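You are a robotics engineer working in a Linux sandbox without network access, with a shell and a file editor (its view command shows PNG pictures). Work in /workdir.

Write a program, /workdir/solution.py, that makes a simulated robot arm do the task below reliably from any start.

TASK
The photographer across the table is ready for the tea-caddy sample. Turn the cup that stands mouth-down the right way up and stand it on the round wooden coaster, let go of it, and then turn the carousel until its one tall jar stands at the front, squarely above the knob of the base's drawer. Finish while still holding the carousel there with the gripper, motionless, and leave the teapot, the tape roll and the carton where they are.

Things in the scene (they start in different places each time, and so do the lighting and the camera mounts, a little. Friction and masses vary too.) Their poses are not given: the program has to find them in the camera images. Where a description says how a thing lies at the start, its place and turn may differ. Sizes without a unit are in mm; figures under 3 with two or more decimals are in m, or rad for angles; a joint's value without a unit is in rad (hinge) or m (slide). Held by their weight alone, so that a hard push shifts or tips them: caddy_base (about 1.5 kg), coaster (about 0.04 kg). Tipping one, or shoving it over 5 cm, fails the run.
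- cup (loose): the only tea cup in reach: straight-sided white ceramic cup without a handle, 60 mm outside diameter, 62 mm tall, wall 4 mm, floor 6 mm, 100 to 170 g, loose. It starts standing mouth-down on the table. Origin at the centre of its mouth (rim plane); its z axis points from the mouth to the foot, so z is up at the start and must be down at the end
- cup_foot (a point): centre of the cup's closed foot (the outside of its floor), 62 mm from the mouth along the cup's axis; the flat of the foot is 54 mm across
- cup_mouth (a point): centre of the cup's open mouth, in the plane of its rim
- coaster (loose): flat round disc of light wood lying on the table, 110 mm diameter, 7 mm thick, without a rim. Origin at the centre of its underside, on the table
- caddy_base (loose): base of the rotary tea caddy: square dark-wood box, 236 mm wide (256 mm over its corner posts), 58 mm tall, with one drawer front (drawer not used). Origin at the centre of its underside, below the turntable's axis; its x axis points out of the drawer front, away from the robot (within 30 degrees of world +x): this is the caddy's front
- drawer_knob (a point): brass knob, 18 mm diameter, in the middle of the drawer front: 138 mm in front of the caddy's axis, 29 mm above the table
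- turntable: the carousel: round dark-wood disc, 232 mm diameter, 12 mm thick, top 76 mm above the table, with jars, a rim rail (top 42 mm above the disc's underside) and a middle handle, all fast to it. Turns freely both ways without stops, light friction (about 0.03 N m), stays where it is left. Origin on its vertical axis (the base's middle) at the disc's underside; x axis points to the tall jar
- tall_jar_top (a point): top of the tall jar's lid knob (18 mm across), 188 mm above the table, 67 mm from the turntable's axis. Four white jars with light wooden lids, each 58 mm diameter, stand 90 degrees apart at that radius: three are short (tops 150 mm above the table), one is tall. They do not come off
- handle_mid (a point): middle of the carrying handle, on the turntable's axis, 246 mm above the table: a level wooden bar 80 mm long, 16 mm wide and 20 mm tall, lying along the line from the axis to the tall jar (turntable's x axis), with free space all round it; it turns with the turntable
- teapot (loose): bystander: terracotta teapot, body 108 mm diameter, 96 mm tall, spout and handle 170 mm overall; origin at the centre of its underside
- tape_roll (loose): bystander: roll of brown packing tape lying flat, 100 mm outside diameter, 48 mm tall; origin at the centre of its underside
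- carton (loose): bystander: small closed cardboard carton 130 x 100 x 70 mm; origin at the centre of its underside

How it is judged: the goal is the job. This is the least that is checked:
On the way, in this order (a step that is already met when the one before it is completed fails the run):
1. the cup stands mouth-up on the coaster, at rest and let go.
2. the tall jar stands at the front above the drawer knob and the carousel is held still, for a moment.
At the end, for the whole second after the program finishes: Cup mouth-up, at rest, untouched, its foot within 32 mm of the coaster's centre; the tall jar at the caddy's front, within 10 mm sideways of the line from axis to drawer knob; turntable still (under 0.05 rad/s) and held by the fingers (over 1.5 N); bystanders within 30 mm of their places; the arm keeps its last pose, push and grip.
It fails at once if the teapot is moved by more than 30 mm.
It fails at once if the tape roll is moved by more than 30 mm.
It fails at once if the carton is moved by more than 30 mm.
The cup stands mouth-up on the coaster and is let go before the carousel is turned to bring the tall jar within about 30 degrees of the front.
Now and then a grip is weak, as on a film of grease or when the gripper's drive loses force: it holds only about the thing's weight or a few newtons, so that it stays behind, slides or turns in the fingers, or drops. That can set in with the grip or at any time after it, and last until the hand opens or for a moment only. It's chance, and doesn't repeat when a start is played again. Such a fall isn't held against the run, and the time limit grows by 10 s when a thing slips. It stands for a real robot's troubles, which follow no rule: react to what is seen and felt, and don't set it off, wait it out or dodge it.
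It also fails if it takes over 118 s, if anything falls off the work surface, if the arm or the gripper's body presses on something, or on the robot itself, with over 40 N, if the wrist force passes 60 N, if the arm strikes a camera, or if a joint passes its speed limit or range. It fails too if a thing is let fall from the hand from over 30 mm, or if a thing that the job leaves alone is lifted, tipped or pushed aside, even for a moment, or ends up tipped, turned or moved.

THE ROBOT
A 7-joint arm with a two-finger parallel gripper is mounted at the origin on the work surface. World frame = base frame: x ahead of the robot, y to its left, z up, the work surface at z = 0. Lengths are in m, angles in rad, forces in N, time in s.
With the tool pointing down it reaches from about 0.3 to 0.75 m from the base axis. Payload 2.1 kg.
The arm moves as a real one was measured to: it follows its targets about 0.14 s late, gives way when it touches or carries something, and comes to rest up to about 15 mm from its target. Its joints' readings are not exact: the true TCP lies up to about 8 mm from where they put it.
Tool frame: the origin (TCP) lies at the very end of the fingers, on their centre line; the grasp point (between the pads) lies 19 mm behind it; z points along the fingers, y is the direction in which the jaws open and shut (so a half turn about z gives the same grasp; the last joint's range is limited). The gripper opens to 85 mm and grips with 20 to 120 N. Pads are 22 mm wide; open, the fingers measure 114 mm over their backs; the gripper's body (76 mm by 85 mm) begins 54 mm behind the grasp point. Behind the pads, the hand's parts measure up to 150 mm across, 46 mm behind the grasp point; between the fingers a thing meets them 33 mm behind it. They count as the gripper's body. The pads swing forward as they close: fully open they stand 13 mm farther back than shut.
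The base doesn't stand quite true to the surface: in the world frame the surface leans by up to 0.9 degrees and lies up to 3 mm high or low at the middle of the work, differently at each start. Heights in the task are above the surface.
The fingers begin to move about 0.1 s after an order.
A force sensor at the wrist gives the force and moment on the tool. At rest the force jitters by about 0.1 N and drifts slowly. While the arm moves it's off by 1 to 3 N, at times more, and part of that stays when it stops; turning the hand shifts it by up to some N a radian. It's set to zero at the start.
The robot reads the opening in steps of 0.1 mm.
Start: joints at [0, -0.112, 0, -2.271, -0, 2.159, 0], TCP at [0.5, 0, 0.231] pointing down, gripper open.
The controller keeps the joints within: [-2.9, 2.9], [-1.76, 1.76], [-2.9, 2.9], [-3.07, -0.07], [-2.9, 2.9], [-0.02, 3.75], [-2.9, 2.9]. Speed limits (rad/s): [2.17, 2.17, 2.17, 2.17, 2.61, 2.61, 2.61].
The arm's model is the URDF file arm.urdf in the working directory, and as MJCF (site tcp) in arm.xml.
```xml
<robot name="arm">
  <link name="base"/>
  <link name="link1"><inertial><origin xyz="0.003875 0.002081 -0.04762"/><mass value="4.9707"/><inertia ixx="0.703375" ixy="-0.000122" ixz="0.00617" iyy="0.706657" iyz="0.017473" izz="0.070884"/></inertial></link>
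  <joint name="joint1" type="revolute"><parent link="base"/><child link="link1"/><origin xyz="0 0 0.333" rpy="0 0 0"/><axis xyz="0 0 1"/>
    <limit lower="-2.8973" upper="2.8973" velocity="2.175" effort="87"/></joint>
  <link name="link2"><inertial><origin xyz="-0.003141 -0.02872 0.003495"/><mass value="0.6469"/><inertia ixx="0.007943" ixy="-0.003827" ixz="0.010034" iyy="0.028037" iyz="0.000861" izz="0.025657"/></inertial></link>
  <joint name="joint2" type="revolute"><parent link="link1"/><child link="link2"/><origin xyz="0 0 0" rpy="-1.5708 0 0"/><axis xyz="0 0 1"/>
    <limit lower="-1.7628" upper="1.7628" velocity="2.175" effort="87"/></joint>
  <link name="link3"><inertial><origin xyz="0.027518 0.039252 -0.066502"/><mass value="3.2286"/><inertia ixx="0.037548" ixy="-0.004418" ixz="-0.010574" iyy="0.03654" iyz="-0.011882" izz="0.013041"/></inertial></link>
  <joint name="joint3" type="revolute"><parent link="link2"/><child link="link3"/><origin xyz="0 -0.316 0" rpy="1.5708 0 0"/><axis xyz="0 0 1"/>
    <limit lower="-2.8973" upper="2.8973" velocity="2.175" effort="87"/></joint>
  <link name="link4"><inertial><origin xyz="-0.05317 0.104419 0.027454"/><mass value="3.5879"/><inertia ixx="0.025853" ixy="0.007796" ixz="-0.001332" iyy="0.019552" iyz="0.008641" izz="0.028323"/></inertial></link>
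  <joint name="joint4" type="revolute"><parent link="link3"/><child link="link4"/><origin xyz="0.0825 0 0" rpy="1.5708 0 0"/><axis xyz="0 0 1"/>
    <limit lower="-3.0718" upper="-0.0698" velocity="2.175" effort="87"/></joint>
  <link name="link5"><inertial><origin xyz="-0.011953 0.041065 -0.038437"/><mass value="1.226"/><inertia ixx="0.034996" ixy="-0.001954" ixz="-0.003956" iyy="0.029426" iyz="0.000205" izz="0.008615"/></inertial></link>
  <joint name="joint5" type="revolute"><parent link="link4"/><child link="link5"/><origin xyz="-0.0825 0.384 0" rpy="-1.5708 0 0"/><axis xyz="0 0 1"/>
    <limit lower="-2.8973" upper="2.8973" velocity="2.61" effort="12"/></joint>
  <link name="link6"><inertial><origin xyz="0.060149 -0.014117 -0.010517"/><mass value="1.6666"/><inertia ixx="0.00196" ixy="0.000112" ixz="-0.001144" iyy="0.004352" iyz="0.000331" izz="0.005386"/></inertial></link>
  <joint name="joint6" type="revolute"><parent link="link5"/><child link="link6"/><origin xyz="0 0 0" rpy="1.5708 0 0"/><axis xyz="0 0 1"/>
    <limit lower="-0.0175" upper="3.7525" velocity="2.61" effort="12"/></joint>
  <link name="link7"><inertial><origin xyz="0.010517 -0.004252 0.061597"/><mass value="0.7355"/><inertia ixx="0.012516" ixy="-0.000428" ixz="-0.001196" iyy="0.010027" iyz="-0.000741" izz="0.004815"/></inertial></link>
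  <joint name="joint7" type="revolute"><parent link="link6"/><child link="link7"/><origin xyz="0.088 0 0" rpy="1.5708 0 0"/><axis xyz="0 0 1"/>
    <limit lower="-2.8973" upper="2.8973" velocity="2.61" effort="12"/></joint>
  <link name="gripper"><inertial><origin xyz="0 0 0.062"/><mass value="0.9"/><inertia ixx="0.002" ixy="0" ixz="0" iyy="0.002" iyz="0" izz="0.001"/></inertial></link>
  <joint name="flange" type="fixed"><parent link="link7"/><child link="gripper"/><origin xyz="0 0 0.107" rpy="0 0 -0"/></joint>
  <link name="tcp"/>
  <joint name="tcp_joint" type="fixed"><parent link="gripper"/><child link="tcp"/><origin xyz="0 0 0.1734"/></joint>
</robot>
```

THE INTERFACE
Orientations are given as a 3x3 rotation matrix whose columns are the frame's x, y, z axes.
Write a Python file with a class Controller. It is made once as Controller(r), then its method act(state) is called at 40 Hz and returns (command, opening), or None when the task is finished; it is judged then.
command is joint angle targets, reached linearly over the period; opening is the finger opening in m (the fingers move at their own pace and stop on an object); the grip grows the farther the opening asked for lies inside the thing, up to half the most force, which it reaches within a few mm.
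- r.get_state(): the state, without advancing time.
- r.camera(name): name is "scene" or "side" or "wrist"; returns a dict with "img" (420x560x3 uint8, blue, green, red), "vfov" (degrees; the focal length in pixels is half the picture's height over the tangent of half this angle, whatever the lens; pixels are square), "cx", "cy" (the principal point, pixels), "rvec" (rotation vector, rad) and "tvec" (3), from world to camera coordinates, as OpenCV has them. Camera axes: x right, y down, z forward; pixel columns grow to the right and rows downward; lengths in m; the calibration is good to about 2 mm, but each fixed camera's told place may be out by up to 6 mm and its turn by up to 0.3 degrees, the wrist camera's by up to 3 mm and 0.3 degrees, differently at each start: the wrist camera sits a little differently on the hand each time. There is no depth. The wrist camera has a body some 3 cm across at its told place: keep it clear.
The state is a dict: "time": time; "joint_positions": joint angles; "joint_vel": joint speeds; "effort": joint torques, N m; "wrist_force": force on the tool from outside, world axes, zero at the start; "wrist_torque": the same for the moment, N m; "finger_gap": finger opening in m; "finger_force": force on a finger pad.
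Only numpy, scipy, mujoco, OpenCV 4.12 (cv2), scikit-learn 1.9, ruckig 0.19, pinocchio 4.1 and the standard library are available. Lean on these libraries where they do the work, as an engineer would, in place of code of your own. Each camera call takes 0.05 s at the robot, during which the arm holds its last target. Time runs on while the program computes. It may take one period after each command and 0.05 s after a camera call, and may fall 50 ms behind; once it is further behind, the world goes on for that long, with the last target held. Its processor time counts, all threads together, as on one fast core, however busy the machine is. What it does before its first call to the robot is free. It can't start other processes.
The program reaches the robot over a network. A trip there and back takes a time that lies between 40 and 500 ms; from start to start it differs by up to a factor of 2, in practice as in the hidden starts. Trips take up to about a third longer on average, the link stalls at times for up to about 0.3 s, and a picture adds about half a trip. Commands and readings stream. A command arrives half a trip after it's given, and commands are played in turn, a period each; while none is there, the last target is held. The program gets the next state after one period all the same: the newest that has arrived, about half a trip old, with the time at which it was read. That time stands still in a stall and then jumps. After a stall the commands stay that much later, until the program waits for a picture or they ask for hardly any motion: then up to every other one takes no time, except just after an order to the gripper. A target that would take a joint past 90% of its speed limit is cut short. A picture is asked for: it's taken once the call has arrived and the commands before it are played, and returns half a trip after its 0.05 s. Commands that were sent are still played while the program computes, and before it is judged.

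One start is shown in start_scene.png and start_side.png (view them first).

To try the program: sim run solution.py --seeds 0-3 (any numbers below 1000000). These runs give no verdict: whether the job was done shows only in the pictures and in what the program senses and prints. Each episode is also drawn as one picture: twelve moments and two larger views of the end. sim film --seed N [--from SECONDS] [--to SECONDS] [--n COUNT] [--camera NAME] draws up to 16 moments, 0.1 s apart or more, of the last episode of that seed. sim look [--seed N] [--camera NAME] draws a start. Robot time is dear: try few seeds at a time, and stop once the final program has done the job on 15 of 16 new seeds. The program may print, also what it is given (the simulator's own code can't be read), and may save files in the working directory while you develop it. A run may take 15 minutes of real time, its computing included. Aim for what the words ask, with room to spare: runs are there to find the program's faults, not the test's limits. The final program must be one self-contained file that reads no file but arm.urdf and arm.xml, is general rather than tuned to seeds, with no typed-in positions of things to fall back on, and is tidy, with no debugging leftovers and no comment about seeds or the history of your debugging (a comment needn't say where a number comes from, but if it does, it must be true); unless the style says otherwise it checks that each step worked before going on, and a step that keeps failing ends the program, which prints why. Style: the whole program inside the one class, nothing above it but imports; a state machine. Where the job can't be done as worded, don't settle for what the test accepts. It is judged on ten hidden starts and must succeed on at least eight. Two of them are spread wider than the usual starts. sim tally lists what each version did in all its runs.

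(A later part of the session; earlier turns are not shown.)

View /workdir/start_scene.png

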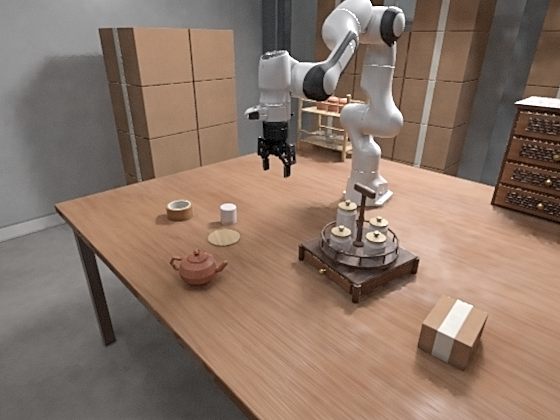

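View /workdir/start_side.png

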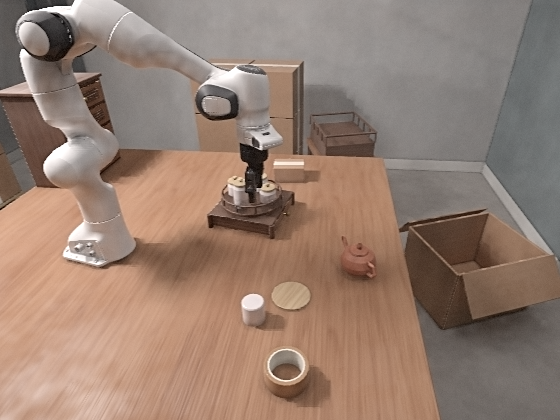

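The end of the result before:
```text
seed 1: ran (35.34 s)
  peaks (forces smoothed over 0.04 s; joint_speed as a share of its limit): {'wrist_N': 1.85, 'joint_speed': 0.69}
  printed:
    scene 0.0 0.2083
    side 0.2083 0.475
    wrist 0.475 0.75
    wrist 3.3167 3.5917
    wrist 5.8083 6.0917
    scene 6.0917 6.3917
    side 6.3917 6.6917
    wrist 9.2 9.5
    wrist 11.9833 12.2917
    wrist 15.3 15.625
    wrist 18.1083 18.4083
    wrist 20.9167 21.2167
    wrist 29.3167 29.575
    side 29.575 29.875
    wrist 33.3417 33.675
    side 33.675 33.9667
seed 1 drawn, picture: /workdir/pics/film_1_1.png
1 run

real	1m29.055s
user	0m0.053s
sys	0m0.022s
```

```bash
cd /workdir; python -c "import matplotlib" ; cat > dev/an1.py <<'E'
import pickle,numpy as np,cv2,mujoco
np.set_printoptions(precision=4,suppress=True,linewidth=180)
log,pics=pickle.load(open('dev/data/probe1.pkl','rb'))
m=mujoco.MjModel.from_xml_path('arm.xml'); d=mujoco.MjData(m)
def fk(q):
    d.qpos[:]=q; mujoco.mj_kinematics(m,d); return d.site_xpos[0].copy(), d.site_xmat[0].reshape(3,3).copy()
print(log[0][0])
for n,c,st,q in pics:
    R=cv2.Rodrigues(np.array(c['rvec']))[0]; C=-R.T@np.array(c['tvec'])
    p,A=fk(st['joint_positions'])
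    if n=='wrist': print(n,c['vfov'],c['cx'],c['cy'],A.T@(C-p),cv2.Rodrigues(A.T@R.T)[0].ravel(),'err',(p-fk(q)[0])*1000,np.array(st['joint_positions'])-q, np.array(st['wrist_force']))
    else: print(n,c['vfov'],c['cx'],c['cy'],C,list(c))
print(A.T@cv2.Rodrigues(np.array(pics[-2][1]['rvec']))[0].T)
im=[c['img'] for n,c,_,_ in pics[3:]]
im=im[:2]+im[4:]; im+= [im[0]*0]*(12-len(im))
cv2.imwrite('dev/m.png',np.vstack([np.hstack(im[i*3:i*3+3]) for i in range(4)]))
for st,q,g,n in log[::8]:
    p=fk(st['joint_positions'])[0]
    print('%.2f'%st['time'],n,np.round((p-fk(q)[0])*1000,1),np.round((np.array(st['joint_positions'])-q)*1000,1),np.round(st['wrist_force'],1),g,st['finger_gap'],round(st['finger_force'],1))
E
python dev/an1.py
```

View /workdir/dev/m.png

```text
{'time': 0.0, 'joint_positions': array([ 0.    , -0.1107,  0.    , -2.2701,  0.    ,  2.1592, -0.    ]), 'joint_vel': array([-0.0031, -0.0003,  0.004 ,  0.0029,  0.0023,  0.0027,  0.0018]), 'effort': array([  0.0065, -25.8515,  -0.0824,  22.5159,   0.5862,   2.4734,  -0.0215]), 'wrist_force': array([0., 0., 0.]), 'wrist_torque': array([ 0.006 , -0.0136,  0.004 ]), 'finger_force': 0.0, 'finger_gap': 0.085386}
scene 60.524097326115445 278.05094937520835 207.1642733312379 [1.2237 0.7302 0.5776] ['img', 'vfov', 'cx', 'cy', 'rvec', 'tvec']
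side 58.297415809493934 280.182916735389 211.50702828005927 [ 0.7169 -0.8983  0.7602] ['img', 'vfov', 'cx', 'cy', 'rvec', 'tvec']
wrist 62.759012422906956 283.7286863869863 215.8654794506279 [-0.0801 -0.0208 -0.1427] [-0.2505  0.249  -1.5561] err [-0.0095  0.0011  0.0012] [ 0. -0. -0. -0. -0. -0. -0.] [-0.0116  0.2214 -0.1019]
wrist 62.759012422906956 283.7286863869863 215.8654794506279 [-0.0801 -0.0208 -0.1427] [-0.2504  0.249  -1.5563] err [-2.2561 -0.0139 -5.0546] [-0.     -0.0151  0.     -0.0304 -0.      0.021   0.    ] [ 0.0019  0.182  -0.0951]
wrist 62.759012422906956 283.7286863869863 215.8654794506279 [-0.0801 -0.0207 -0.1427] [-0.2505  0.249  -1.5561] err [ 9.4706  1.6616 -2.5982] [ 0.0094  0.03   -0.0094  0.0246  0.0155 -0.0001  0.0137] [ 0.0631  0.2039 -0.0357]
scene 60.524097326115445 278.05094937520835 207.1642733312379 [1.2237 0.7302 0.5776] ['img', 'vfov', 'cx', 'cy', 'rvec', 'tvec']
side 58.297415809493934 280.182916735389 211.50702828005927 [ 0.7169 -0.8983  0.7602] ['img', 'vfov', 'cx', 'cy', 'rvec', 'tvec']
wrist 62.759012422906956 283.7286863869863 215.8654794506279 [-0.0801 -0.0208 -0.1427] [-0.2505  0.2489 -1.5562] err [-1.7898 -3.2547 -4.9781] [-0.003  -0.0109  0.0003 -0.0249 -0.0035  0.014  -0.0183] [-0.0183  0.2222 -0.0276]
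wrist 62.759012422906956 283.7286863869863 215.8654794506279 [-0.0801 -0.0208 -0.1427] [-0.2504  0.249  -1.5562] err [-2.2108 -2.2983 -4.7196] [-0.0162 -0.0115  0.0138 -0.0248 -0.0006  0.0139  0.013 ] [0.6658 2.4446 0.0923]
wrist 62.759012422906956 283.7286863869863 215.8654794506279 [-0.0801 -0.0208 -0.1427] [-0.2505  0.249  -1.5562] err [-1.0853  5.9797 -1.1622] [ 0.0108 -0.0041 -0.0086 -0.0053  0.0158 -0.0057 -0.0176] [ 0.238   0.1311 -0.1256]
wrist 62.759012422906956 283.7286863869863 215.8654794506279 [-0.0801 -0.0208 -0.1427] [-0.2505  0.249  -1.5562] err [ 0.9849  3.7805 -0.1856] [ 0.0121  0.0047 -0.0046  0.0071  0.0015 -0.0115 -0.0045] [ 0.1881 -0.0681  0.0302]
wrist 62.759012422906956 283.7286863869863 215.8654794506279 [-0.0801 -0.0208 -0.1427] [-0.2504  0.249  -1.5562] err [0.5887 3.2345 1.8763] [ 0.0119 -0.0004 -0.0042  0.0069 -0.0039 -0.0145 -0.0003] [0.1298 0.041  0.2223]
wrist 62.759012422906956 283.7286863869863 215.8654794506279 [-0.0801 -0.0208 -0.1427] [-0.2505  0.249  -1.5562] err [-0.8714  3.1168 -4.4694] [-0.004  -0.0134  0.0005 -0.0264  0.0167  0.0252 -0.0109] [ 0.7741  0.123  -1.0814]
side 58.297415809493934 280.182916735389 211.50702828005927 [ 0.7169 -0.8983  0.7602] ['img', 'vfov', 'cx', 'cy', 'rvec', 'tvec']
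wrist 62.759012422906956 283.7286863869863 215.8654794506279 [-0.0801 -0.0208 -0.1427] [-0.2505  0.249  -1.5562] err [ 2.4488 -4.8692 -7.0564] [-0.016   0.0382  0.0136  0.0239 -0.0244 -0.0105  0.0284] [-0.7053  0.0355  0.5349]
side 58.297415809493934 280.182916735389 211.50702828005927 [ 0.7169 -0.8983  0.7602] ['img', 'vfov', 'cx', 'cy', 'rvec', 'tvec']
[[ 0.0003  0.9498  0.3128]
 [-1.      0.      0.001 ]
 [ 0.0009 -0.3128  0.9498]]
0.00 3 [0. 0. 0.] [0. 0. 0. 0. 0. 0. 0.] [0. 0. 0.] 0.085 0.085386 0.0
0.99 3 [ 0.  -0.  -4.2] [-0.   4.8 -0.  -6.  -0.  10.9  0. ] [-0.  -0.1 -0.3] 0.085 0.085386 0.0
1.19 3 [  0.   -0.  -26.6] [ -0.   28.1  -0.  -40.7  -0.   68.8  -0. ] [-0.1 -0.1 -0.2] 0.085 0.08498700000000001 0.0
1.39 3 [  0.4  -0.  -67.2] [  -0.    61.5   -0.1 -110.3   -0.   169.7    0. ] [ 0.3  0.2 -1.2] 0.085 0.08498700000000001 0.0
1.57 3 [   2.2    0.  -100.5] [  -0.    72.5    0.  -180.4    0.   243.     0. ] [-0.1  1.  -2.4] 0.085 0.08498700000000001 0.0
1.79 3 [  2.9  -0.  -97.9] [  -0.    34.3   -0.1 -211.7   -0.   236.5    0. ] [-1.2  1.2  0.2] 0.085 0.08498700000000001 0.0
1.98 3 [  1.2   0.  -78.2] [   0.    -5.3   -0.  -204.4    0.   195.3   -0. ] [-0.1  0.7  0.6] 0.085 0.08498700000000001 0.0
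2.19 3 [ -0.2   0.  -39.5] [  -0.   -19.4    0.  -122.6    0.   106.2   -0. ] [ 1.1  1.5 -0.1] 0.085 0.08498700000000001 0.0
2.39 3 [ -2.1   0.  -12.5] [  0.1 -19.8  -0.  -54.9   0.   42.4   0.1] [0.3 0.4 1.3] 0.085 0.08498700000000001 0.0
2.58 3 [-2.8  0.  -3.2] [  0.  -19.7  -0.  -31.5   0.   21.9   0. ] [-0.   0.4  0.4] 0.085 0.08498700000000001 0.0
2.79 3 [-2.6 -0.  -4. ] [ -0.  -17.4  -0.  -30.7   0.   21.    0. ] [-0.   0.1  0.2] 0.085 0.08498700000000001 0.0
2.99 3 [-2.3 -0.  -5.1] [  0.  -15.2  -0.  -30.7  -0.   21.   -0. ] [-0.1  0.  -0.1] 0.085 0.08498700000000001 0.0
3.19 3 [-2.3  0.  -5.1] [  0.  -15.1   0.  -30.6  -0.   21.   -0. ] [ 0.1  0.  -0.2] 0.085 0.08498700000000001 0.0
3.67 4 [-2.   0.8 -5.1] [  0.6 -14.3   0.8 -29.7   0.1  21.    1.4] [-0.  -0.   0.1] 0.085 0.08498700000000001 0.0
3.88 4 [ 2.9 15.6 -5.1] [ 11.9   0.3  17.2 -14.2   3.3  20.2  28.7] [ 0.   0.4 -0. ] 0.085 0.08498700000000001 0.0
4.07 4 [15.  51.1 -5.1] [39.9 30.4 56.7 16.7 12.9 18.7 96.5] [0.2 1.  0.1] 0.085 0.08498700000000001 0.0
4.28 4 [28.7 82.6 -5.6] [ 71.7  56.3  85.4  41.6  27.4  13.6 160.8] [ 1.   1.6 -0.1] 0.085 0.08498700000000001 0.0
4.48 4 [34.6 75.8 -4.9] [ 68.5  62.9  78.4  50.   31.1   4.8 152.2] [0.3 1.  0.6] 0.085 0.08498700000000001 0.0
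4.67 4 [27.2 44.9 -3. ] [43.3 50.5 44.5 42.2 25.6  0.4 97.5] [ 1.  -1.6 -0.9] 0.085 0.08498700000000001 0.0
4.88 4 [14.  10.5 -2. ] [15.7 35.   2.7 30.4 17.9 -0.  32.2] [ 0.1 -0.9  0.4] 0.085 0.08498700000000001 0.0
5.07 4 [ 9.7  1.5 -2. ] [ 9.4 30.1 -9.5 26.  15.5 -0.1 13.9] [-0.3 -0.6  0.1] 0.085 0.08498700000000001 0.0
5.28 4 [ 9.5  1.6 -2.5] [ 9.4 30.  -9.4 24.8 15.5 -0.1 13.7] [-0.   0.1 -0.1] 0.085 0.08498700000000001 0.0
5.48 4 [ 9.5  1.6 -2.6] [ 9.3 30.  -9.4 24.6 15.5 -0.1 13.7] [ 0.1  0.3 -0.1] 0.085 0.08498700000000001 0.0
5.66 4 [ 9.5  1.6 -2.6] [ 9.3 30.  -9.4 24.6 15.5 -0.1 13.7] [-0.1  0.2  0.2] 0.085 0.08498700000000001 0.0
6.78 7 [ 9.3  0.7 -2.5] [  8.7  30.5 -10.6  25.4  15.3  -0.3  11.9] [0.1 0.1 0.2] 0.085 0.08498700000000001 0.0
6.97 7 [  6.5 -18.7  -0.9] [ -4.9  39.8 -34.4  40.   10.5  -4.8 -25. ] [0.1 0.1 0.2] 0.085 0.08498700000000001 0.0
7.16 7 [ -0.8 -70.7   3.4] [ -42.6   53.   -97.    66.4   -5.6  -16.8 -125.5] [-0.3  0.1 -0. ] 0.085 0.08498700000000001 0.0
7.38 7 [  -9.7 -131.2    8.1] [ -96.2   34.7 -157.8   61.1  -32.2  -34.9 -252.7] [-1.2 -2.1  0.3] 0.085 0.08498700000000001 0.0
7.58 7 [ -14.  -159.4   11.1] [-118.   -30.9 -182.8   -0.3  -45.4  -48.2 -302.5] [-0.9 -1.6 -0.1] 0.085 0.08498700000000001 0.0
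7.76 7 [ -16.  -148.5   11.7] [-108.2 -108.2 -165.2  -84.6  -26.9  -36.3 -283.5] [ 0.4 -2.9  2.5] 0.085 0.08498700000000001 0.0
7.97 7 [-18.2 -92.2   5.8] [ -66.1 -134.   -94.  -131.4   -5.8   -3.4 -178.5] [0.  1.8 1. ] 0.085 0.08498700000000001 0.0
8.18 7 [-14.5 -37.5  -2. ] [-25.3 -84.  -31.5 -97.5  -3.5  13.1 -76.1] [-0.3  1.2  0. ] 0.085 0.08498700000000001 0.0
8.38 7 [-7.5 -7.7 -6. ] [ -4.6 -29.8  -2.3 -47.5  -3.5  14.  -24.4] [0.  1.1 0.9] 0.085 0.08498700000000001 0.0
8.57 7 [-2.7 -3.6 -6.4] [ -3.1 -11.7   0.3 -28.7  -3.5  14.  -18.4] [ 0.1  0.3 -0.3] 0.085 0.08498700000000001 0.0
8.75 7 [-1.9 -3.3 -5.2] [ -3.1 -10.9   0.4 -25.4  -3.5  14.  -18.3] [0.1 0.  0.1] 0.085 0.08498700000000001 0.0
8.94 7 [-1.8 -3.3 -5. ] [ -3.1 -10.9   0.3 -24.8  -3.5  13.9 -18.3] [-0.2 -0.   0.1] 0.085 0.08498700000000001 0.0
9.18 7 [-1.8 -3.3 -5. ] [ -3.  -10.9   0.3 -24.8  -3.5  14.  -18.3] [0.1 0.  0. ] 0.085 0.08498700000000001 0.0
9.69 8 [-1.8 -3.2 -5. ] [ -3.8 -10.9   1.1 -24.9  -3.4  13.9  10.5] [ 0.1  0.2 -0. ] 0.085 0.08498700000000001 0.0
9.87 8 [-1.8 -3.2 -5. ] [ -8.1 -11.    5.2 -24.8  -3.1  14.  164.2] [-0. -0. -0.] 0.085 0.08498700000000001 0.0
10.07 8 [-1.8 -3.3 -5. ] [-16.2 -11.1  12.9 -24.8  -2.6  14.  408.2] [0.7 0.1 0.1] 0.085 0.08498700000000001 0.0
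10.28 8 [-1.8 -3.3 -5. ] [-26.2 -11.2  22.5 -24.9  -1.9  13.9 567.3] [ 1.5 -0.6  0.4] 0.085 0.08498700000000001 0.0
10.46 8 [-1.7 -3.4 -5. ] [-33.7 -11.4  29.3 -24.8  -1.2  13.9 633.2] [0.9 0.7 0.6] 0.085 0.08498700000000001 0.0
10.66 8 [-1.6 -3.7 -4.9] [-31.7 -11.5  26.5 -24.8  -0.8  14.  503.2] [0.1 1.  0.1] 0.085 0.08498700000000001 0.0
10.88 8 [-1.7 -3.6 -4.8] [-24.6 -11.5  19.7 -24.9  -0.6  13.9 254. ] [0.1 2.1 0.4] 0.085 0.08498700000000001 0.0
11.08 8 [-1.9 -3.2 -4.7] [-19.  -11.5  14.9 -24.9  -0.7  14.   74.4] [-0.4  2.2  0.9] 0.085 0.08498700000000001 0.0
11.27 8 [-2.1 -2.7 -4.7] [-16.9 -11.5  13.8 -24.9  -0.6  13.9  23.7] [ 0.6  2.4 -0.1] 0.085 0.08498700000000001 0.0
11.47 8 [-2.2 -2.3 -4.7] [-16.2 -11.5  13.9 -24.9  -0.7  13.9  14.4] [ 0.5  2.3 -0.1] 0.085 0.08498700000000001 0.0
11.68 8 [-2.2 -2.3 -4.7] [-16.2 -11.5  13.8 -24.8  -0.6  13.9  13.2] [ 0.6  2.3 -0.1] 0.085 0.08498700000000001 0.0
11.89 8 [-2.2 -2.3 -4.7] [-16.2 -11.5  13.8 -24.8  -0.6  13.9  13. ] [ 0.7  2.4 -0.1] 0.085 0.08498700000000001 0.0
12.38 9 [-2.2 -1.9 -4.6] [-15.8 -10.8  14.2 -23.8  -0.8  13.6  12.1] [ 0.6  2.3 -0.1] 0.085 0.08498700000000001 0.0
12.57 9 [-0.9  8.3 -2.8] [-6.5  5.6 23.1 -0.7 -3.1  6.7 -7.3] [0.6 2.5 0.1] 0.085 0.08498700000000001 0.0
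12.77 9 [ 3.7 37.3  2.6] [ 22.   50.8  46.3  63.7  -7.8 -12.5 -65.9] [-0.1  2.5  0.5] 0.085 0.08498700000000001 0.0
12.97 9 [14.2 78.4 11.2] [  73.6  114.6   68.7  154.6   -9.   -41.  -152.3] [0.7 3.6 1.3] 0.085 0.08498700000000001 0.0
13.17 9 [ 23.7 115.   15.8] [ 128.9  155.5   86.6  210.3   -0.7  -70.9 -214.3] [0.9 4.5 1.4] 0.085 0.08498700000000001 0.0
13.38 9 [ 29.1 132.3  20. ] [ 159.4  132.4   99.1  193.2   15.4  -82.1 -252.7] [1.2 4.6 0.3] 0.085 0.08498700000000001 0.0
13.57 9 [ 28.3 128.9  21.1] [ 161.4   69.9   95.4  128.4   31.6  -79.7 -257.4] [0.9 1.  1. ] 0.085 0.08498700000000001 0.0
13.72 9 [ 26.  123.9  20.5] [ 155.4   17.3   91.9   71.9   35.   -74.9 -258.3] [ 1.1 -0.2 -0.9] 0.085 0.08498700000000001 0.0
13.97 9 [14.6 70.  10.2] [  88.8  -13.4   47.4   14.3   23.1  -43.9 -167. ] [0.6 0.3 0.2] 0.085 0.08498700000000001 0.0
14.15 9 [ 5.4 38.9  6.5] [  49.9  -21.6   20.1   -4.    17.8  -27.  -106. ] [ 1.4 -0.6  0.6] 0.085 0.08498700000000001 0.0
14.35 9 [-0.5 13.1  2.7] [ 19.1 -13.2  -2.7  -5.3  15.8 -13.1 -49.7] [-0.3 -0.8  0.4] 0.085 0.08498700000000001 0.0
14.57 9 [-1.2  6.1 -0.8] [ 10.9  -5.   -8.6  -5.3  15.8  -6.3 -24.1] [-0.2  0.1 -0.3] 0.085 0.08498700000000001 0.0
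14.78 9 [-1.1  6.  -1.2] [ 10.8  -4.1  -8.6  -5.3  15.8  -5.8 -18.4] [ 0.3  0.2 -0.1] 0.085 0.08498700000000001 0.0
14.93 9 [-1.1  6.  -1.2] [ 10.8  -4.1  -8.6  -5.3  15.8  -5.7 -17.8] [0.1 0.  0.1] 0.085 0.08498700000000001 0.0
15.18 9 [-1.1  6.  -1.2] [ 10.8  -4.1  -8.6  -5.3  15.8  -5.8 -17.6] [0.1 0.2 0.1] 0.085 0.08498700000000001 0.0
15.70 10 [-1.1  6.  -0.7] [ 10.8  -4.2  -8.5  -4.4  15.8  -6.8 -17.6] [ 0.2 -0.1 -0.1] 0.06 0.08498700000000001 0.0
15.90 10 [-1.1  6.   7.5] [ 11.   -6.4  -8.   14.6  15.8 -27.8 -17.5] [ 0.3  0.1 -0.1] 0.06 0.08365700000000001 0.0
16.10 10 [-0.6  5.8 30.2] [ 11.6 -14.6  -6.5  63.9  15.4 -84.4 -16.9] [-0.2 -0.   0.2] 0.06 0.060116 0.0
16.29 10 [ 1.2  5.3 56.9] [  12.1  -30.5   -3.9  116.4   13.9 -149.2  -14.9] [0.3 0.5 1.1] 0.06 0.059983 0.0
16.50 10 [ 3.   5.3 67.7] [  12.4  -49.3   -1.2  126.6   10.3 -176.9  -11.5] [-0.3 -0.4  0.2] 0.06 0.059983 0.0
16.70 10 [ 3.3  5.  60.4] [  12.3  -57.7   -1.2  101.4    5.6 -161.2   -7.6] [ 0.4  0.4 -0.1] 0.06 0.059983 0.0
16.91 10 [ 2.4  4.5 37.3] [  12.2  -42.4   -2.7   57.6    2.3 -104.5   -5. ] [ 0.8 -0.3 -0.4] 0.06 0.059983 0.0
17.09 10 [ 1.3  4.3 14.7] [ 12.2 -16.4  -3.8  24.8   1.6 -48.6  -4.5] [ 0.   0.1 -0.8] 0.06 0.059983 0.0
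17.30 10 [0.8 4.  1. ] [ 12.2   2.7  -4.4   8.4   1.6 -15.5  -4.5] [ 0.1 -0.  -0.7] 0.06 0.059983 0.0
17.50 10 [ 0.9  3.9 -0.2] [ 12.2   4.7  -4.5   7.1   1.6 -11.8  -4.5] [ 0.3  0.1 -0. ] 0.06 0.059983 0.0
17.68 10 [ 1.   3.8 -0.2] [ 12.1   4.7  -4.6   7.1   1.6 -11.5  -4.4] [-0.   0.1 -0.1] 0.06 0.059983 0.0
17.90 10 [ 1.   3.8 -0.2] [ 12.2   4.7  -4.6   7.1   1.6 -11.4  -4.4] [ 0.2  0.1 -0.2] 0.06 0.059983 0.0
18.06 10 [ 1.   3.8 -0.2] [ 12.2   4.7  -4.5   7.    1.6 -11.4  -4.5] [0.3 0.1 0.1] 0.06 0.059983 0.0
18.58 11 [1.  3.8 0.2] [ 12.2   4.1  -4.5   7.5   1.4 -12.4  -4.4] [0.3 0.  0.1] 0.0 0.059983 0.0
18.79 11 [1.  3.8 2.3] [ 12.1   1.1  -4.4  10.    1.  -17.8  -4. ] [ 0.1 -0.  -0.1] 0.0 0.048013 0.0
18.97 11 [1.1 3.7 6.2] [ 12.1  -4.6  -4.2  14.6  -0.  -27.6  -3.2] [ 0.2  0.  -0.1] 0.0 0.021679 0.0
19.18 11 [ 1.1  3.7 10.3] [ 12.1 -12.1  -4.   17.4  -1.3 -36.1  -2.2] [-0.3 -0.3  0.1] 0.0 0.0 0.0
19.38 11 [ 0.7  3.8 11.5] [ 12.  -16.   -3.9  16.2  -2.6 -37.9  -1.2] [ 0.4 -0.1  0.1] 0.0 0.0 0.0
19.57 11 [0.6 3.7 9.8] [ 12.  -14.   -3.9  13.7  -3.5 -33.6  -0.6] [ 0.1 -0.1 -0.1] 0.0 0.0 0.0
19.79 11 [0.6 3.5 5.5] [ 12.   -6.9  -4.1   9.8  -3.9 -23.3  -0.3] [ 0.5 -0.4 -0.1] 0.0 0.0 0.0
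19.96 11 [0.5 3.3 3. ] [ 11.9  -2.5  -4.1   7.7  -3.9 -17.3  -0.3] [0.  0.1 0.1] 0.0 0.0 0.0
20.19 11 [0.5 3.3 1.8] [ 11.9  -0.4  -4.1   6.8  -3.9 -14.6  -0.3] [-0.   0.  -0.2] 0.0 0.0 0.0
20.39 11 [0.6 3.3 1.9] [ 12.   -0.4  -4.2   6.8  -3.9 -14.5  -0.3] [ 0.2 -0.   0.2] 0.0 0.0 0.0
20.59 11 [0.6 3.3 1.8] [ 12.   -0.4  -4.1   6.8  -3.9 -14.5  -0.3] [ 0.1 -0.1  0.1] 0.0 0.0 0.0
20.80 11 [0.6 3.3 1.8] [ 12.   -0.4  -4.2   6.8  -3.9 -14.5  -0.3] [ 0.1 -0.  -0.1] 0.0 0.0 0.0
21.28 12 [0.6 3.3 1.8] [ 12.   -0.3  -4.2   6.8  -3.9 -14.4  -0.3] [ 0.2 -0.   0.1] 0.085 0.0 0.0
21.45 12 [0.6 3.3 0.7] [ 12.    1.5  -4.2   5.6  -3.5 -11.5  -0.5] [0.  0.1 0.1] 0.085 0.0 0.0
21.68 12 [ 0.6  3.3 -2.3] [12.   6.3 -4.4  2.4 -2.6 -3.5 -1.2] [0.1 0.1 0.3] 0.085 0.029526 0.0
21.88 12 [ 0.6  3.3 -6.9] [12.  13.4 -4.7 -2.7 -1.3  8.6 -2.2] [0.1 0.1 0. ] 0.085 0.059318 0.0
22.07 12 [  0.6   3.3 -11.8] [12.1 20.7 -4.9 -8.2  0.  21.5 -3.2] [0.2 0.1 0.3] 0.085 0.084056 0.0
22.25 12 [  0.8   3.2 -15.5] [ 12.2  26.6  -5.2 -12.2   1.   31.7  -4. ] [ 0.4  0.1 -0.1] 0.085 0.08498700000000001 0.0
22.47 12 [  2.9   2.2 -14.9] [12.2 29.1 -5.3 -8.7  1.5 35.2 -4.4] [ 0.  -0.1  0.2] 0.085 0.08498700000000001 0.0
22.68 12 [  3.6   1.9 -11.6] [12.1 25.6 -5.3 -3.4  1.6 27.2 -4.5] [ 0.4 -0.2  0.3] 0.085 0.08498700000000001 0.0
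22.88 12 [ 3.7  2.  -9.4] [12.1 21.8 -5.3 -1.7  1.6 22.5 -4.5] [0.2 0.2 0.2] 0.085 0.08498700000000001 0.0
23.08 12 [ 3.6  2.1 -9.1] [12.2 21.1 -5.3 -1.7  1.5 21.9 -4.5] [ 0.2  0.2 -0.1] 0.085 0.08498700000000001 0.0
23.29 12 [ 3.6  2.  -9.1] [12.1 21.1 -5.3 -1.7  1.6 21.9 -4.5] [0.3 0.1 0. ] 0.085 0.08498700000000001 0.0
23.49 12 [ 3.6  2.1 -9.1] [12.2 21.1 -5.3 -1.7  1.6 21.8 -4.4] [0.2 0.  0.1] 0.085 0.08498700000000001 0.0
23.69 12 [ 3.6  2.1 -9.2] [12.1 21.2 -5.3 -1.7  1.6 21.8 -4.5] [ 0.2  0.2 -0.1] 0.085 0.08498700000000001 0.0
23.89 12 [-0.4  2.  -9.2] [ 10.5  10.7  -6.7 -13.6  -0.7  23.4  -6. ] [0.2 0.1 0.1] 0.085 0.08498700000000001 0.0
24.07 12 [-1.2  2.  -9. ] [ 10.    7.9  -7.1 -16.4  -1.3  23.8  -6.3] [-0.1  0.2 -0.1] 0.085 0.08498700000000001 0.0
24.28 12 [ 0.3  1.3 -7.1] [ 10.    7.9  -7.1 -11.6  -1.3  21.9  -6.4] [ 0.2 -0.1  0.3] 0.085 0.08498700000000001 0.0
24.48 12 [ 0.7  1.1 -6.5] [ 10.1   7.9  -7.1 -10.1  -1.3  21.   -6.4] [ 0. -0. -0.] 0.085 0.08498700000000001 0.0
24.68 12 [ 0.7  1.1 -6.5] [ 10.    7.9  -7.1 -10.1  -1.3  20.9  -6.4] [ 0.1  0.1 -0.2] 0.085 0.08498700000000001 0.0
24.88 12 [ 0.7  1.1 -6.5] [ 10.    7.9  -7.1 -10.1  -1.3  20.9  -6.4] [-0.   0.2 -0.1] 0.085 0.08498700000000001 0.0
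25.08 12 [ 0.7  0.  -6.5] [ 9.1  9.1 -8.2 -8.7 -1.2 20.7 -8.4] [0.2 0.3 0.1] 0.085 0.08498700000000001 0.0
25.29 12 [ 0.7 -3.9 -6.5] [  5.9  13.6 -12.2  -3.5  -0.7  20.  -16.1] [ 0.1  0.2 -0. ] 0.085 0.08498700000000001 0.0
25.49 12 [ 0.6 -3.5 -6.5] [  5.9  13.5 -11.6  -3.5  -0.7  19.3 -16.1] [-0.  -0.1 -0.3] 0.085 0.08498700000000001 0.0
25.69 12 [ 1.1 -2.1 -6.6] [  5.9  13.6  -8.5  -3.5  -0.8  18.8 -16.1] [ 0.3  0.2 -0.1] 0.085 0.08498700000000001 0.0
25.89 12 [ 1.1 -1.9 -6.6] [  5.9  13.6  -8.2  -3.5  -0.8  18.7 -16. ] [ 0.1  0.1 -0. ] 0.085 0.08498700000000001 0.0
26.09 12 [ 1.1 -1.9 -6.6] [  5.9  13.5  -8.1  -3.5  -0.8  18.7 -16.1] [0.1 0.  0.1] 0.085 0.08498700000000001 0.0
26.28 12 [ 1.1 -2.  -6.6] [  5.9  13.6  -8.2  -3.5  -0.7  18.7 -16.1] [ 0.1  0.1 -0. ] 0.085 0.08498700000000001 0.0
26.49 12 [ 1.2 -1.9 -6.6] [  5.6   9.4  -8.9  -9.8   1.6  27.  -18.4] [ 0.2  0.  -0. ] 0.085 0.08498700000000001 0.0
26.69 12 [ 1.2 -1.6 -6.7] [  3.7 -15.2 -12.7 -46.3  14.4  74.2 -31.1] [-0.2 -0.1  0.2] 0.085 0.08498700000000001 0.0
26.80 12 [ 0.7 -0.5 -6.8] [  -1.5  -70.5  -19.2 -125.    37.7  170.3  -53.6] [-0.3 -0.3  0.1] 0.085 0.08498700000000001 0.0
27.09 12 [-2.4  4.5 -2. ] [ -10.7 -156.8  -21.1 -221.8   65.3  262.   -70.2] [-0.   0.2  0.2] 0.085 0.08498700000000001 0.0
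27.28 12 [-6.2  6.7  0.4] [ -22.5 -248.4  -20.6 -327.9   76.4  360.9  -74.1] [-0.6 -0.  -0. ] 0.085 0.08498700000000001 0.0
27.48 12 [-9.   7.6  2.2] [ -31.5 -304.   -12.5 -385.    72.3  399.4  -58.9] [-0.1  0.1 -0.2] 0.085 0.08498700000000001 0.0
27.68 12 [-9.4  8.2  2.5] [ -29.8 -310.    -5.5 -385.5   63.7  381.4  -37.3] [ 0.7 -0.3  0.5] 0.085 0.08498700000000001 0.0
27.89 12 [-8.8  7.9  1.3] [ -22.1 -260.7   -0.8 -324.9   51.5  306.6  -19.4] [ 0.5  0.1 -0.7] 0.085 0.08498700000000001 0.0
28.09 12 [-7.6  6.6 -1. ] [ -13.7 -179.3    0.4 -229.6   38.7  207.   -11.8] [ 1.4  0.4 -0.6] 0.085 0.08498700000000001 0.0
28.26 12 [-6.1  5.5 -3.3] [  -8.1 -104.7    0.6 -142.3   28.   122.7  -11. ] [ 0.6 -0.4 -1.1] 0.085 0.08498700000000001 0.0
28.49 12 [-3.5  4.1 -5.7] [ -4.3 -34.3   0.6 -58.4  18.9  49.1 -11. ] [ 1.6 -0.1 -1. ] 0.085 0.08498700000000001 0.0
28.69 12 [-1.7  3.3 -6. ] [ -4.  -14.6   0.5 -32.2  16.8  29.7 -11. ] [ 0.7 -0.1 -1.3] 0.085 0.08498700000000001 0.0
28.89 12 [-1.   3.2 -4.7] [ -4.  -13.4   0.6 -27.2  16.7  25.8 -11. ] [ 0.7  0.  -1. ] 0.085 0.08498700000000001 0.0
29.09 12 [-0.9  3.1 -4.5] [ -4.  -13.4   0.6 -26.4  16.7  25.3 -11. ] [ 0.8  0.1 -1.2] 0.085 0.08498700000000001 0.0
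29.29 12 [-0.9  3.1 -4.5] [ -4.  -13.5   0.6 -26.4  16.6  25.2 -11. ] [ 0.6 -0.  -1.3] 0.085 0.08498700000000001 0.0
30.05 14 [-0.9  3.2 -4.5] [ -3.5  -7.8   0.5 -19.4  15.8  18.3 -11.3] [ 0.6  0.  -1.2] 0.085 0.08498700000000001 0.0
30.25 14 [-0.9  3.1 -4.5] [ -0.8  26.   -0.   22.4  10.7 -23.6 -13.3] [ 0.7  0.2 -1.2] 0.085 0.08498700000000001 0.0
30.46 14 [-0.3  2.9 -4.7] [   5.7  100.6   -0.6  114.7   -0.6 -115.7  -15.4] [ 0.6 -0.  -1.5] 0.085 0.08498700000000001 0.0
30.66 14 [ 8.  -0.1 -7.8] [  16.6  205.4   -0.3  246.6  -18.2 -223.8  -13.3] [ 0.9  0.2 -1.2] 0.085 0.08498700000000001 0.0
30.85 14 [14.6 -4.9 -9.2] [  31.7  287.5   -0.6  351.8  -43.1 -320.6   -0.2] [ 0.2 -0.4 -1.2] 0.085 0.08498700000000001 0.0
31.05 14 [18.6 -8.  -7.4] [  42.5  321.4    4.4  405.7  -67.3 -387.5   31. ] [ 0.8  0.7 -0.9] 0.085 0.08498700000000001 0.0
31.26 14 [20.3 -9.1 -5.2] [  40.3  305.6   16.4  404.1  -93.2 -409.6   86.4] [1.  0.5 0.2] 0.085 0.08498700000000001 0.0
31.46 14 [19.5 -8.8 -4.3] [  23.6  260.9   33.2  366.  -135.  -398.2  144.5] [0.2 0.1 0.7] 0.085 0.08498700000000001 0.0
31.67 14 [16.8 -7.2 -4.7] [ -16.2  192.1   56.7  286.6 -180.4 -334.9  192.4] [ 0.4 -0.6 -0.6] 0.085 0.08498700000000001 0.0
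31.85 14 [12.3 -5.6 -5.5] [ -73.7  140.2   92.3  216.4 -219.8 -277.   228. ] [-0.7  0.2  0.9] 0.085 0.08498700000000001 0.0
32.06 14 [ 7.5 -8.1 -6.4] [-115.5   94.1  110.   130.2 -182.7 -171.   185.5] [-0.7 -0.4 -0.1] 0.085 0.08498700000000001 0.0
32.25 14 [ 4.3 -7.8 -7.1] [ -87.1   64.8   77.8   69.4 -107.   -83.2  109.4] [-1.7 -0.4  0.3] 0.085 0.08498700000000001 0.0
32.46 14 [ 2.7 -5.8 -7.5] [-36.2  45.4  32.1  33.3 -42.2 -25.4  45.7] [-1.1  0.4  0.5] 0.085 0.08498700000000001 0.0
32.64 14 [ 2.3 -4.9 -7.3] [-18.4  39.2  16.   24.4 -26.1 -11.7  29.7] [-0.7  0.1  0.3] 0.085 0.08498700000000001 0.0
32.86 14 [ 2.5 -4.9 -7. ] [-16.   38.1  13.6  23.9 -24.5 -10.5  28.4] [-0.8 -0.2  0.6] 0.085 0.08498700000000001 0.0
33.06 14 [ 2.4 -4.9 -7.1] [-15.9  38.2  13.6  23.9 -24.4 -10.5  28.4] [-0.6 -0.1  0.5] 0.085 0.08498700000000001 0.0
33.25 14 [ 2.5 -4.8 -7. ] [-15.9  38.1  13.6  23.9 -24.4 -10.5  28.4] [-0.8 -0.1  0.5] 0.085 0.08498700000000001 0.0
Traceback (most recent call last):
  File "<string>", line 1, in <module>
    import matplotlib
ModuleNotFoundError: No module named 'matplotlib'
```

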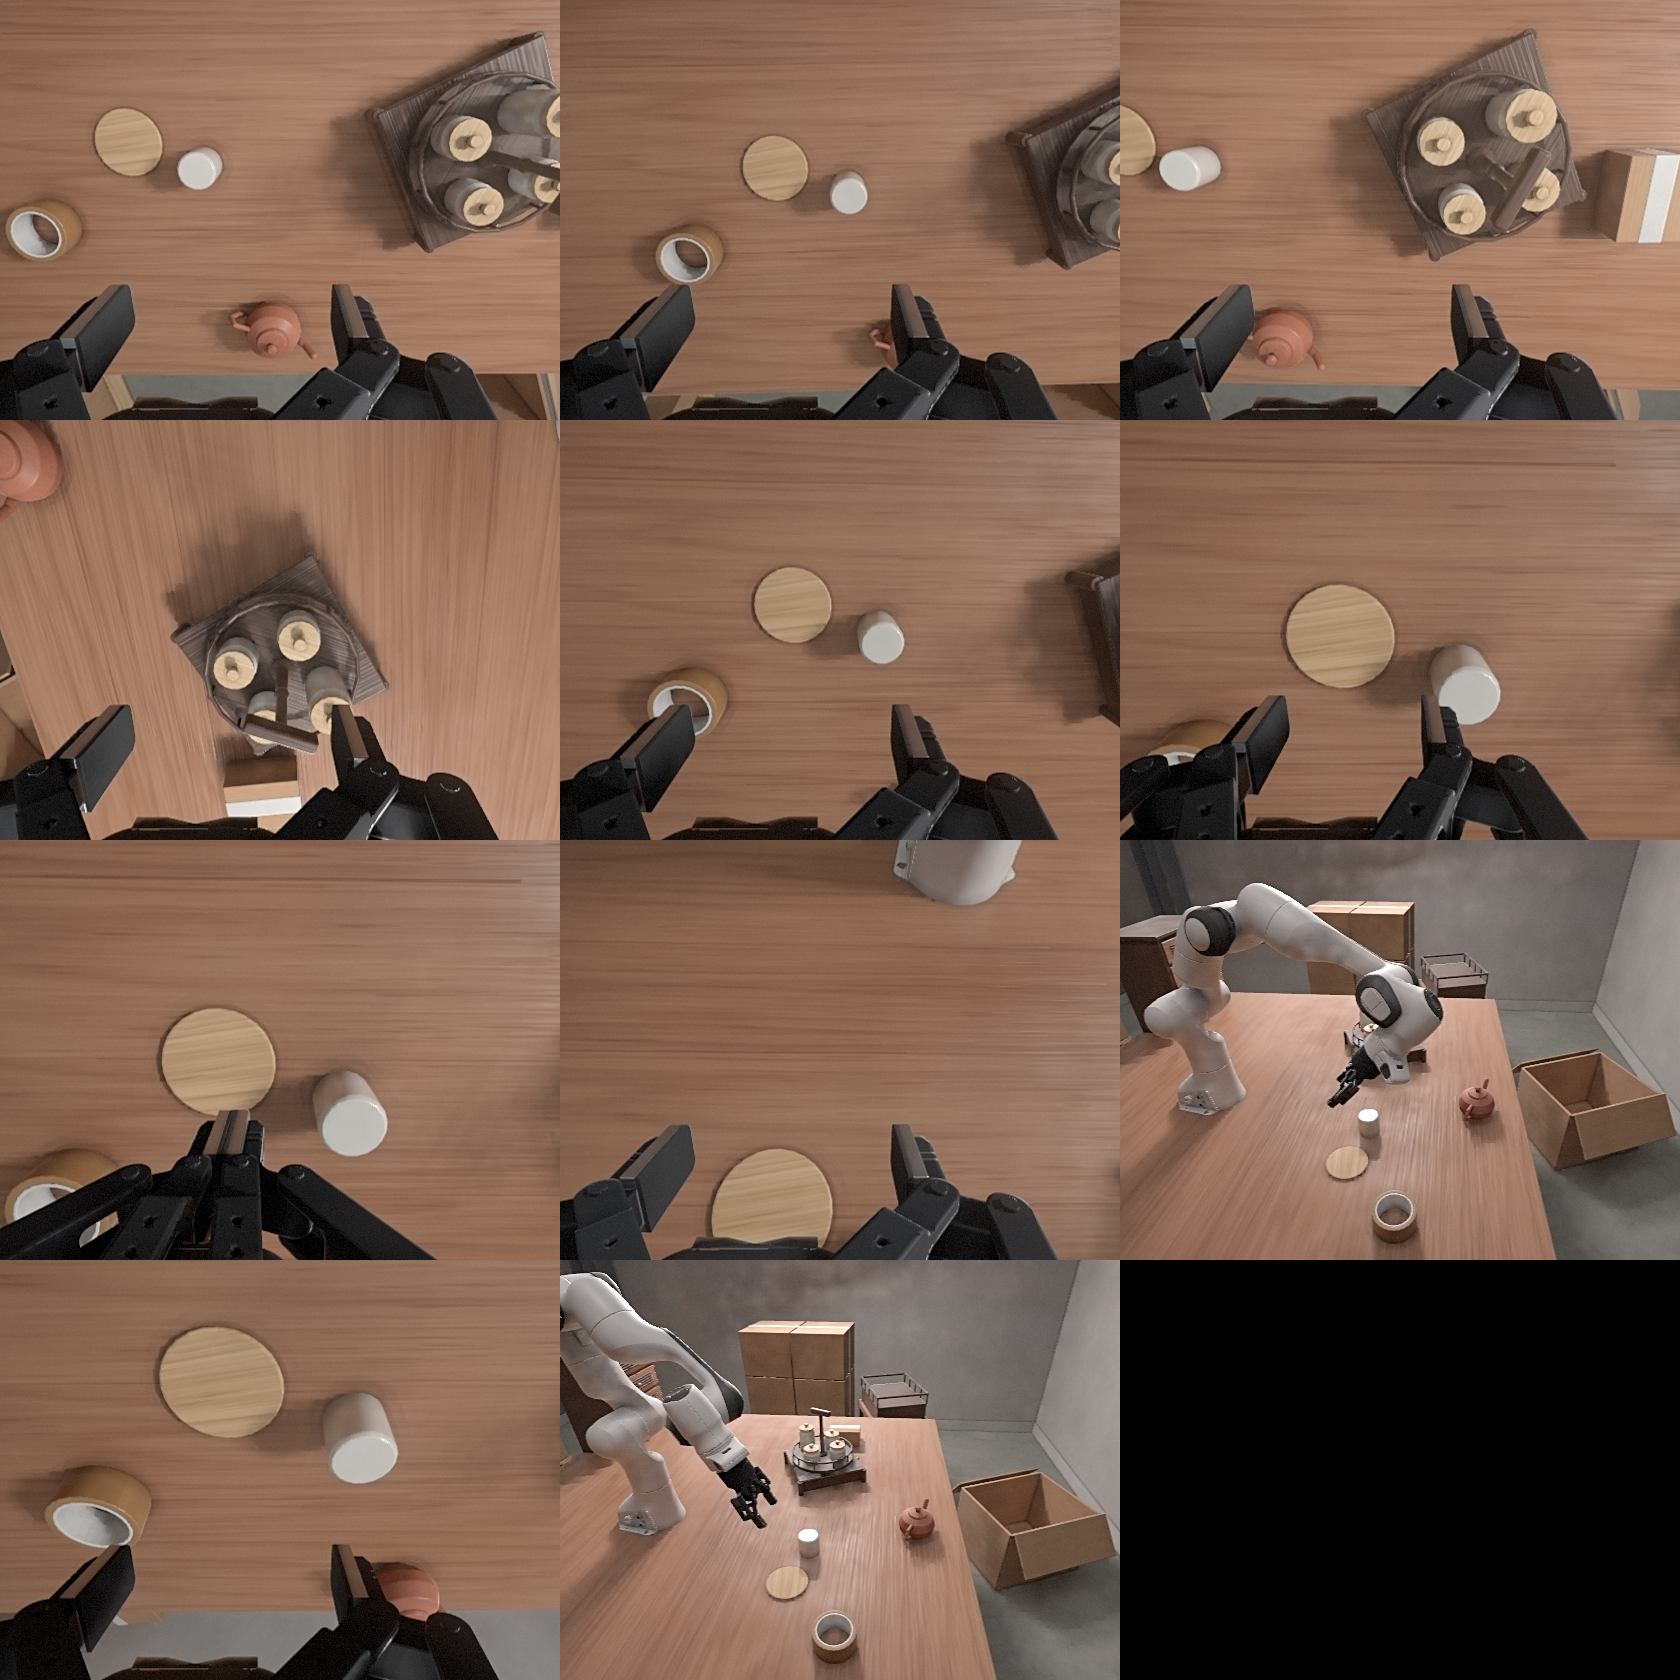

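```bash
cd /workdir; cat > dev/an2.py <<'E'
import pickle,numpy as np,cv2,mujoco
from scipy.optimize import least_squares
np.set_printoptions(precision=3,suppress=True,linewidth=180)
log,pics=pickle.load(open('dev/data/probe1.pkl','rb'))
m=mujoco.MjModel.from_xml_path('arm.xml'); d=mujoco.MjData(m)
def jac(q,off=0):
    d.qpos[:]=q; d.qvel[:]=0; mujoco.mj_forward(m,d); J=np.zeros((6,7))
    p=d.site_xpos[0]-off*d.site_xmat[0].reshape(3,3)[:,2]
    mujoco.mj_jac(m,d,J[:3],J[3:],p,m.site_bodyid[0]); return J,d.qfrc_bias.copy()
Q=np.array([l[0]['joint_positions'] for l in log]); C=np.array([l[1] for l in log]); E=np.array([l[0]['effort'] for l in log])
idx=[i for i in range(35,len(log)-1) if abs(C[i]-C[i-35]).max()<1e-7 and abs(C[i+1]-C[i]).max()>1e-8 or (abs(C[i]-C[i-35]).max()<1e-7 and log[i+1][3]!=log[i][3])]
def res(x,show=False):
    r=[]
    for i in idx:
        J,g=jac(Q[i],x[9]); K=np.diag(x[:7])+J.T@np.diag([x[7]]*3+[x[8]]*3)@J
        t=K@(C[i]-Q[i]); e=E[i-5:i+1].mean(0)-g
        if show: print(i,t,e)
        r.append(t-e)
    return np.ravel(r)
x0=np.array([40,30,50,25,35,25,10,750,15,.1734]); print(res(x0,True).std())
s=least_squares(res,x0); print(s.x,res(s.x,True).std())
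E
python dev/an2.py
```

```text
100 [-0.006 -0.664 -0.004  2.608 -0.001 -0.006  0.001] [ 0.007  0.353  0.026  1.678  0.001 -0.288 -0.024]
188 [-1.032 -4.027 -0.098  0.188 -0.893 -0.504 -0.364] [-0.514 -2.113  0.43  -0.198 -0.813 -0.236 -0.389]
288 [ 0.422 -1.137  0.267  2.565  0.334  0.213  0.417] [ 0.05  -0.019 -0.091  1.641  0.278 -0.048  0.393]
388 [ 1.138 -0.989 -0.218  2.49   0.104  0.203 -0.365] [ 0.898  0.079 -0.448  1.596  0.078 -0.055 -0.391]
508 [-1.415 -0.131 -0.526  0.909 -0.864  0.496  0.415] [-0.935  0.382  0.014  0.594 -0.802  0.38   0.389]
509 [-1.415 -0.126 -0.527  0.905 -0.862  0.494  0.414] [-0.935  0.38   0.013  0.593 -0.802  0.38   0.389]
608 [-2.051 -0.401 -1.336 -0.147 -0.048  0.356  0.21 ] [-1.242  0.039 -0.516 -0.07  -0.004  0.382  0.182]
610 [-2.036 -0.386 -1.321 -0.162 -0.05   0.352  0.209] [-1.241  0.039 -0.515 -0.07  -0.005  0.382  0.185]
708 [-2.008  0.555 -1.331 -0.746  0.205  0.311  0.161] [-1.206  0.607 -0.519 -0.391  0.239  0.383  0.136]
710 [-1.993  0.556 -1.315 -0.752  0.206  0.308  0.161] [-1.209  0.607 -0.519 -0.391  0.24   0.385  0.134]
808 [-1.968 -4.088 -1.18   2.528 -0.006 -0.131  0.2  ] [-1.195 -2.094 -0.413  1.397  0.03  -0.328  0.172]
860 [-1.131 -2.563 -0.348  2.416  0.13  -0.11   0.218] [-0.709 -1.085  0.068  1.421  0.147 -0.328  0.191]
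912 [-0.054 -2.841  0.618  1.909  0.207 -0.172  0.376] [-0.098 -1.314  0.573  1.074  0.196 -0.325  0.348]
1032 [ 0.41  -0.506 -0.074  1.744 -0.948 -0.501  0.334] [ 0.477  0.216 -0.036  1.258 -0.922 -0.59   0.308]
0.552188138521991
100 [-0.004  0.06  -0.002  1.699 -0.    -0.321  0.001] [ 0.007  0.353  0.026  1.678  0.001 -0.288 -0.024]
188 [-0.565 -2.344  0.374 -0.368 -0.811 -0.14  -0.346] [-0.514 -2.113  0.43  -0.198 -0.813 -0.236 -0.389]
288 [ 0.164 -0.253  0.012  1.59   0.256 -0.108  0.411] [ 0.05  -0.019 -0.091  1.641  0.278 -0.048  0.393]
388 [ 0.936 -0.178 -0.474  1.559  0.065 -0.114 -0.342] [ 0.898  0.079 -0.448  1.596  0.078 -0.055 -0.391]
508 [-0.89   0.006  0.045  0.515 -0.809  0.304  0.405] [-0.935  0.382  0.014  0.594 -0.802  0.38   0.389]
509 [-0.89   0.009  0.044  0.513 -0.807  0.303  0.405] [-0.935  0.38   0.013  0.593 -0.802  0.38   0.389]
608 [-1.212 -0.31  -0.468 -0.175 -0.016  0.344  0.179] [-1.242  0.039 -0.516 -0.07  -0.004  0.382  0.182]
610 [-1.205 -0.303 -0.46  -0.182 -0.018  0.342  0.178] [-1.241  0.039 -0.515 -0.07  -0.005  0.382  0.185]
708 [-1.196  0.2   -0.487 -0.432  0.241  0.356  0.119] [-1.206  0.607 -0.519 -0.391  0.239  0.383  0.136]
710 [-1.189  0.2   -0.478 -0.434  0.241  0.354  0.119] [-1.209  0.607 -0.519 -0.391  0.24   0.385  0.134]
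808 [-1.179 -2.15  -0.382  1.119  0.008 -0.327  0.172] [-1.195 -2.094 -0.413  1.397  0.03  -0.328  0.172]
860 [-0.774 -1.218  0.028  1.221  0.129 -0.337  0.196] [-0.709 -1.085  0.068  1.421  0.147 -0.328  0.191]
912 [-0.237 -1.458  0.452  0.882  0.151 -0.319  0.368] [-0.098 -1.314  0.573  1.074  0.196 -0.325  0.348]
1032 [ 0.328  0.142 -0.053  1.231 -0.916 -0.596  0.307] [ 0.477  0.216 -0.036  1.258 -0.922 -0.59   0.308]
[ 41.34   31.775  53.137  31.57   40.158  23.761  13.142 316.485  10.933   0.19 ] 0.11267635037617697
```

```bash
cd /workdir; cat >> dev/an2.py <<'E'
print('---')
def r2(x): 
    r=res(np.r_[40,30,50,25,35,25,10,x]).reshape(-1,7); return (r-r.mean(0)).ravel()
s=least_squares(r2,[400,15,.17]); print(s.x,r2(s.x).std(),r2([400,15,.1734]).std()); print(res(np.r_[40,30,50,25,35,25,10,400,15,.1734]).reshape(-1,7))
def r3(x): 
    r=res(x).reshape(-1,7); return (r-r.mean(0)).ravel()
s=least_squares(r3,x0); print(s.x,r3(s.x).std())
J,g=jac(Q[700],.1734); K=np.diag([40,30,50,25,35,25,10])+J.T@np.diag([400]*3+[15]*3)@J
J,g=jac(Q[700],0); print(np.linalg.inv((J@np.linalg.inv(K)@J.T)[:3,:3]))
T=np.array([l[0]['time'] for l in log]); V=np.array([l[0]['joint_vel'] for l in log])
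for j in range(7):
    G=np.array([jac(q)[1][j] for q in Q]); f=E[:,j]-G
    out=[]
    for lo,hi in [(-1,-.3),(-.3,-.1),(-.1,-.03),(-.03,-.012),(.012,.03),(.03,.1),(.1,.3),(.3,1)]:
        k=(V[:,j]>lo)&(V[:,j]<hi); out.append(np.median(f[k]) if k.sum()>2 else np.nan)
    print(j,np.array(out))
E
python dev/an2.py | sed -n '/---/,$p'
```

```text
---
[373.318  12.622   0.182] 0.04993904857989895 0.0592873203090583
[[-0.011 -0.456 -0.028  0.029 -0.002 -0.     0.025]
 [-0.105 -0.478 -0.139  0.046 -0.004  0.006  0.024]
 [ 0.122 -0.428  0.113  0.017  0.011  0.001  0.025]
 [ 0.12  -0.439  0.118  0.023  0.003 -0.     0.025]
 [-0.132 -0.425 -0.175  0.006 -0.006  0.002  0.026]
 [-0.132 -0.42  -0.174  0.005 -0.004  0.001  0.026]
 [-0.157 -0.38  -0.166 -0.026 -0.004  0.005  0.028]
 [-0.148 -0.372 -0.158 -0.035 -0.005  0.002  0.024]
 [-0.162 -0.359 -0.169 -0.035 -0.003  0.004  0.025]
 [-0.151 -0.359 -0.159 -0.038 -0.003 -0.     0.027]
 [-0.153 -0.39  -0.166 -0.022 -0.003  0.01   0.028]
 [-0.153 -0.373 -0.16  -0.035 -0.002  0.004  0.027]
 [-0.141 -0.382 -0.154 -0.025  0.001  0.003  0.028]
 [-0.183 -0.208 -0.102 -0.089 -0.016 -0.053  0.026]]
[ 33.546  29.756  61.316  25.826  36.741  24.835  11.292 383.493  13.569   0.179] 0.039309982970896794
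[[ 467.373   -9.39  -178.681]
 [  -9.39   414.927   58.09 ]
 [-178.681   58.09   614.872]]
0 [-0.752 -0.715 -1.516 -1.07   0.844  0.76   0.78   0.819]
1 [-1.599 -2.15  -2.18  -2.109  0.513  0.667  0.271  0.603]
2 [-0.137 -0.195 -0.529 -0.621  0.613  0.833  0.461  0.336]
3 [-0.407 -0.01  -0.311 -0.335  1.399  1.518  1.766  1.213]
4 [   nan -0.838 -0.82  -0.799  0.84   0.84   0.833  0.852]
5 [-0.382 -0.387 -0.348 -0.35   0.381  0.379  0.347  0.356]
6 [-0.379 -0.385 -0.364 -0.383  0.382  0.384  0.384  0.344]
```

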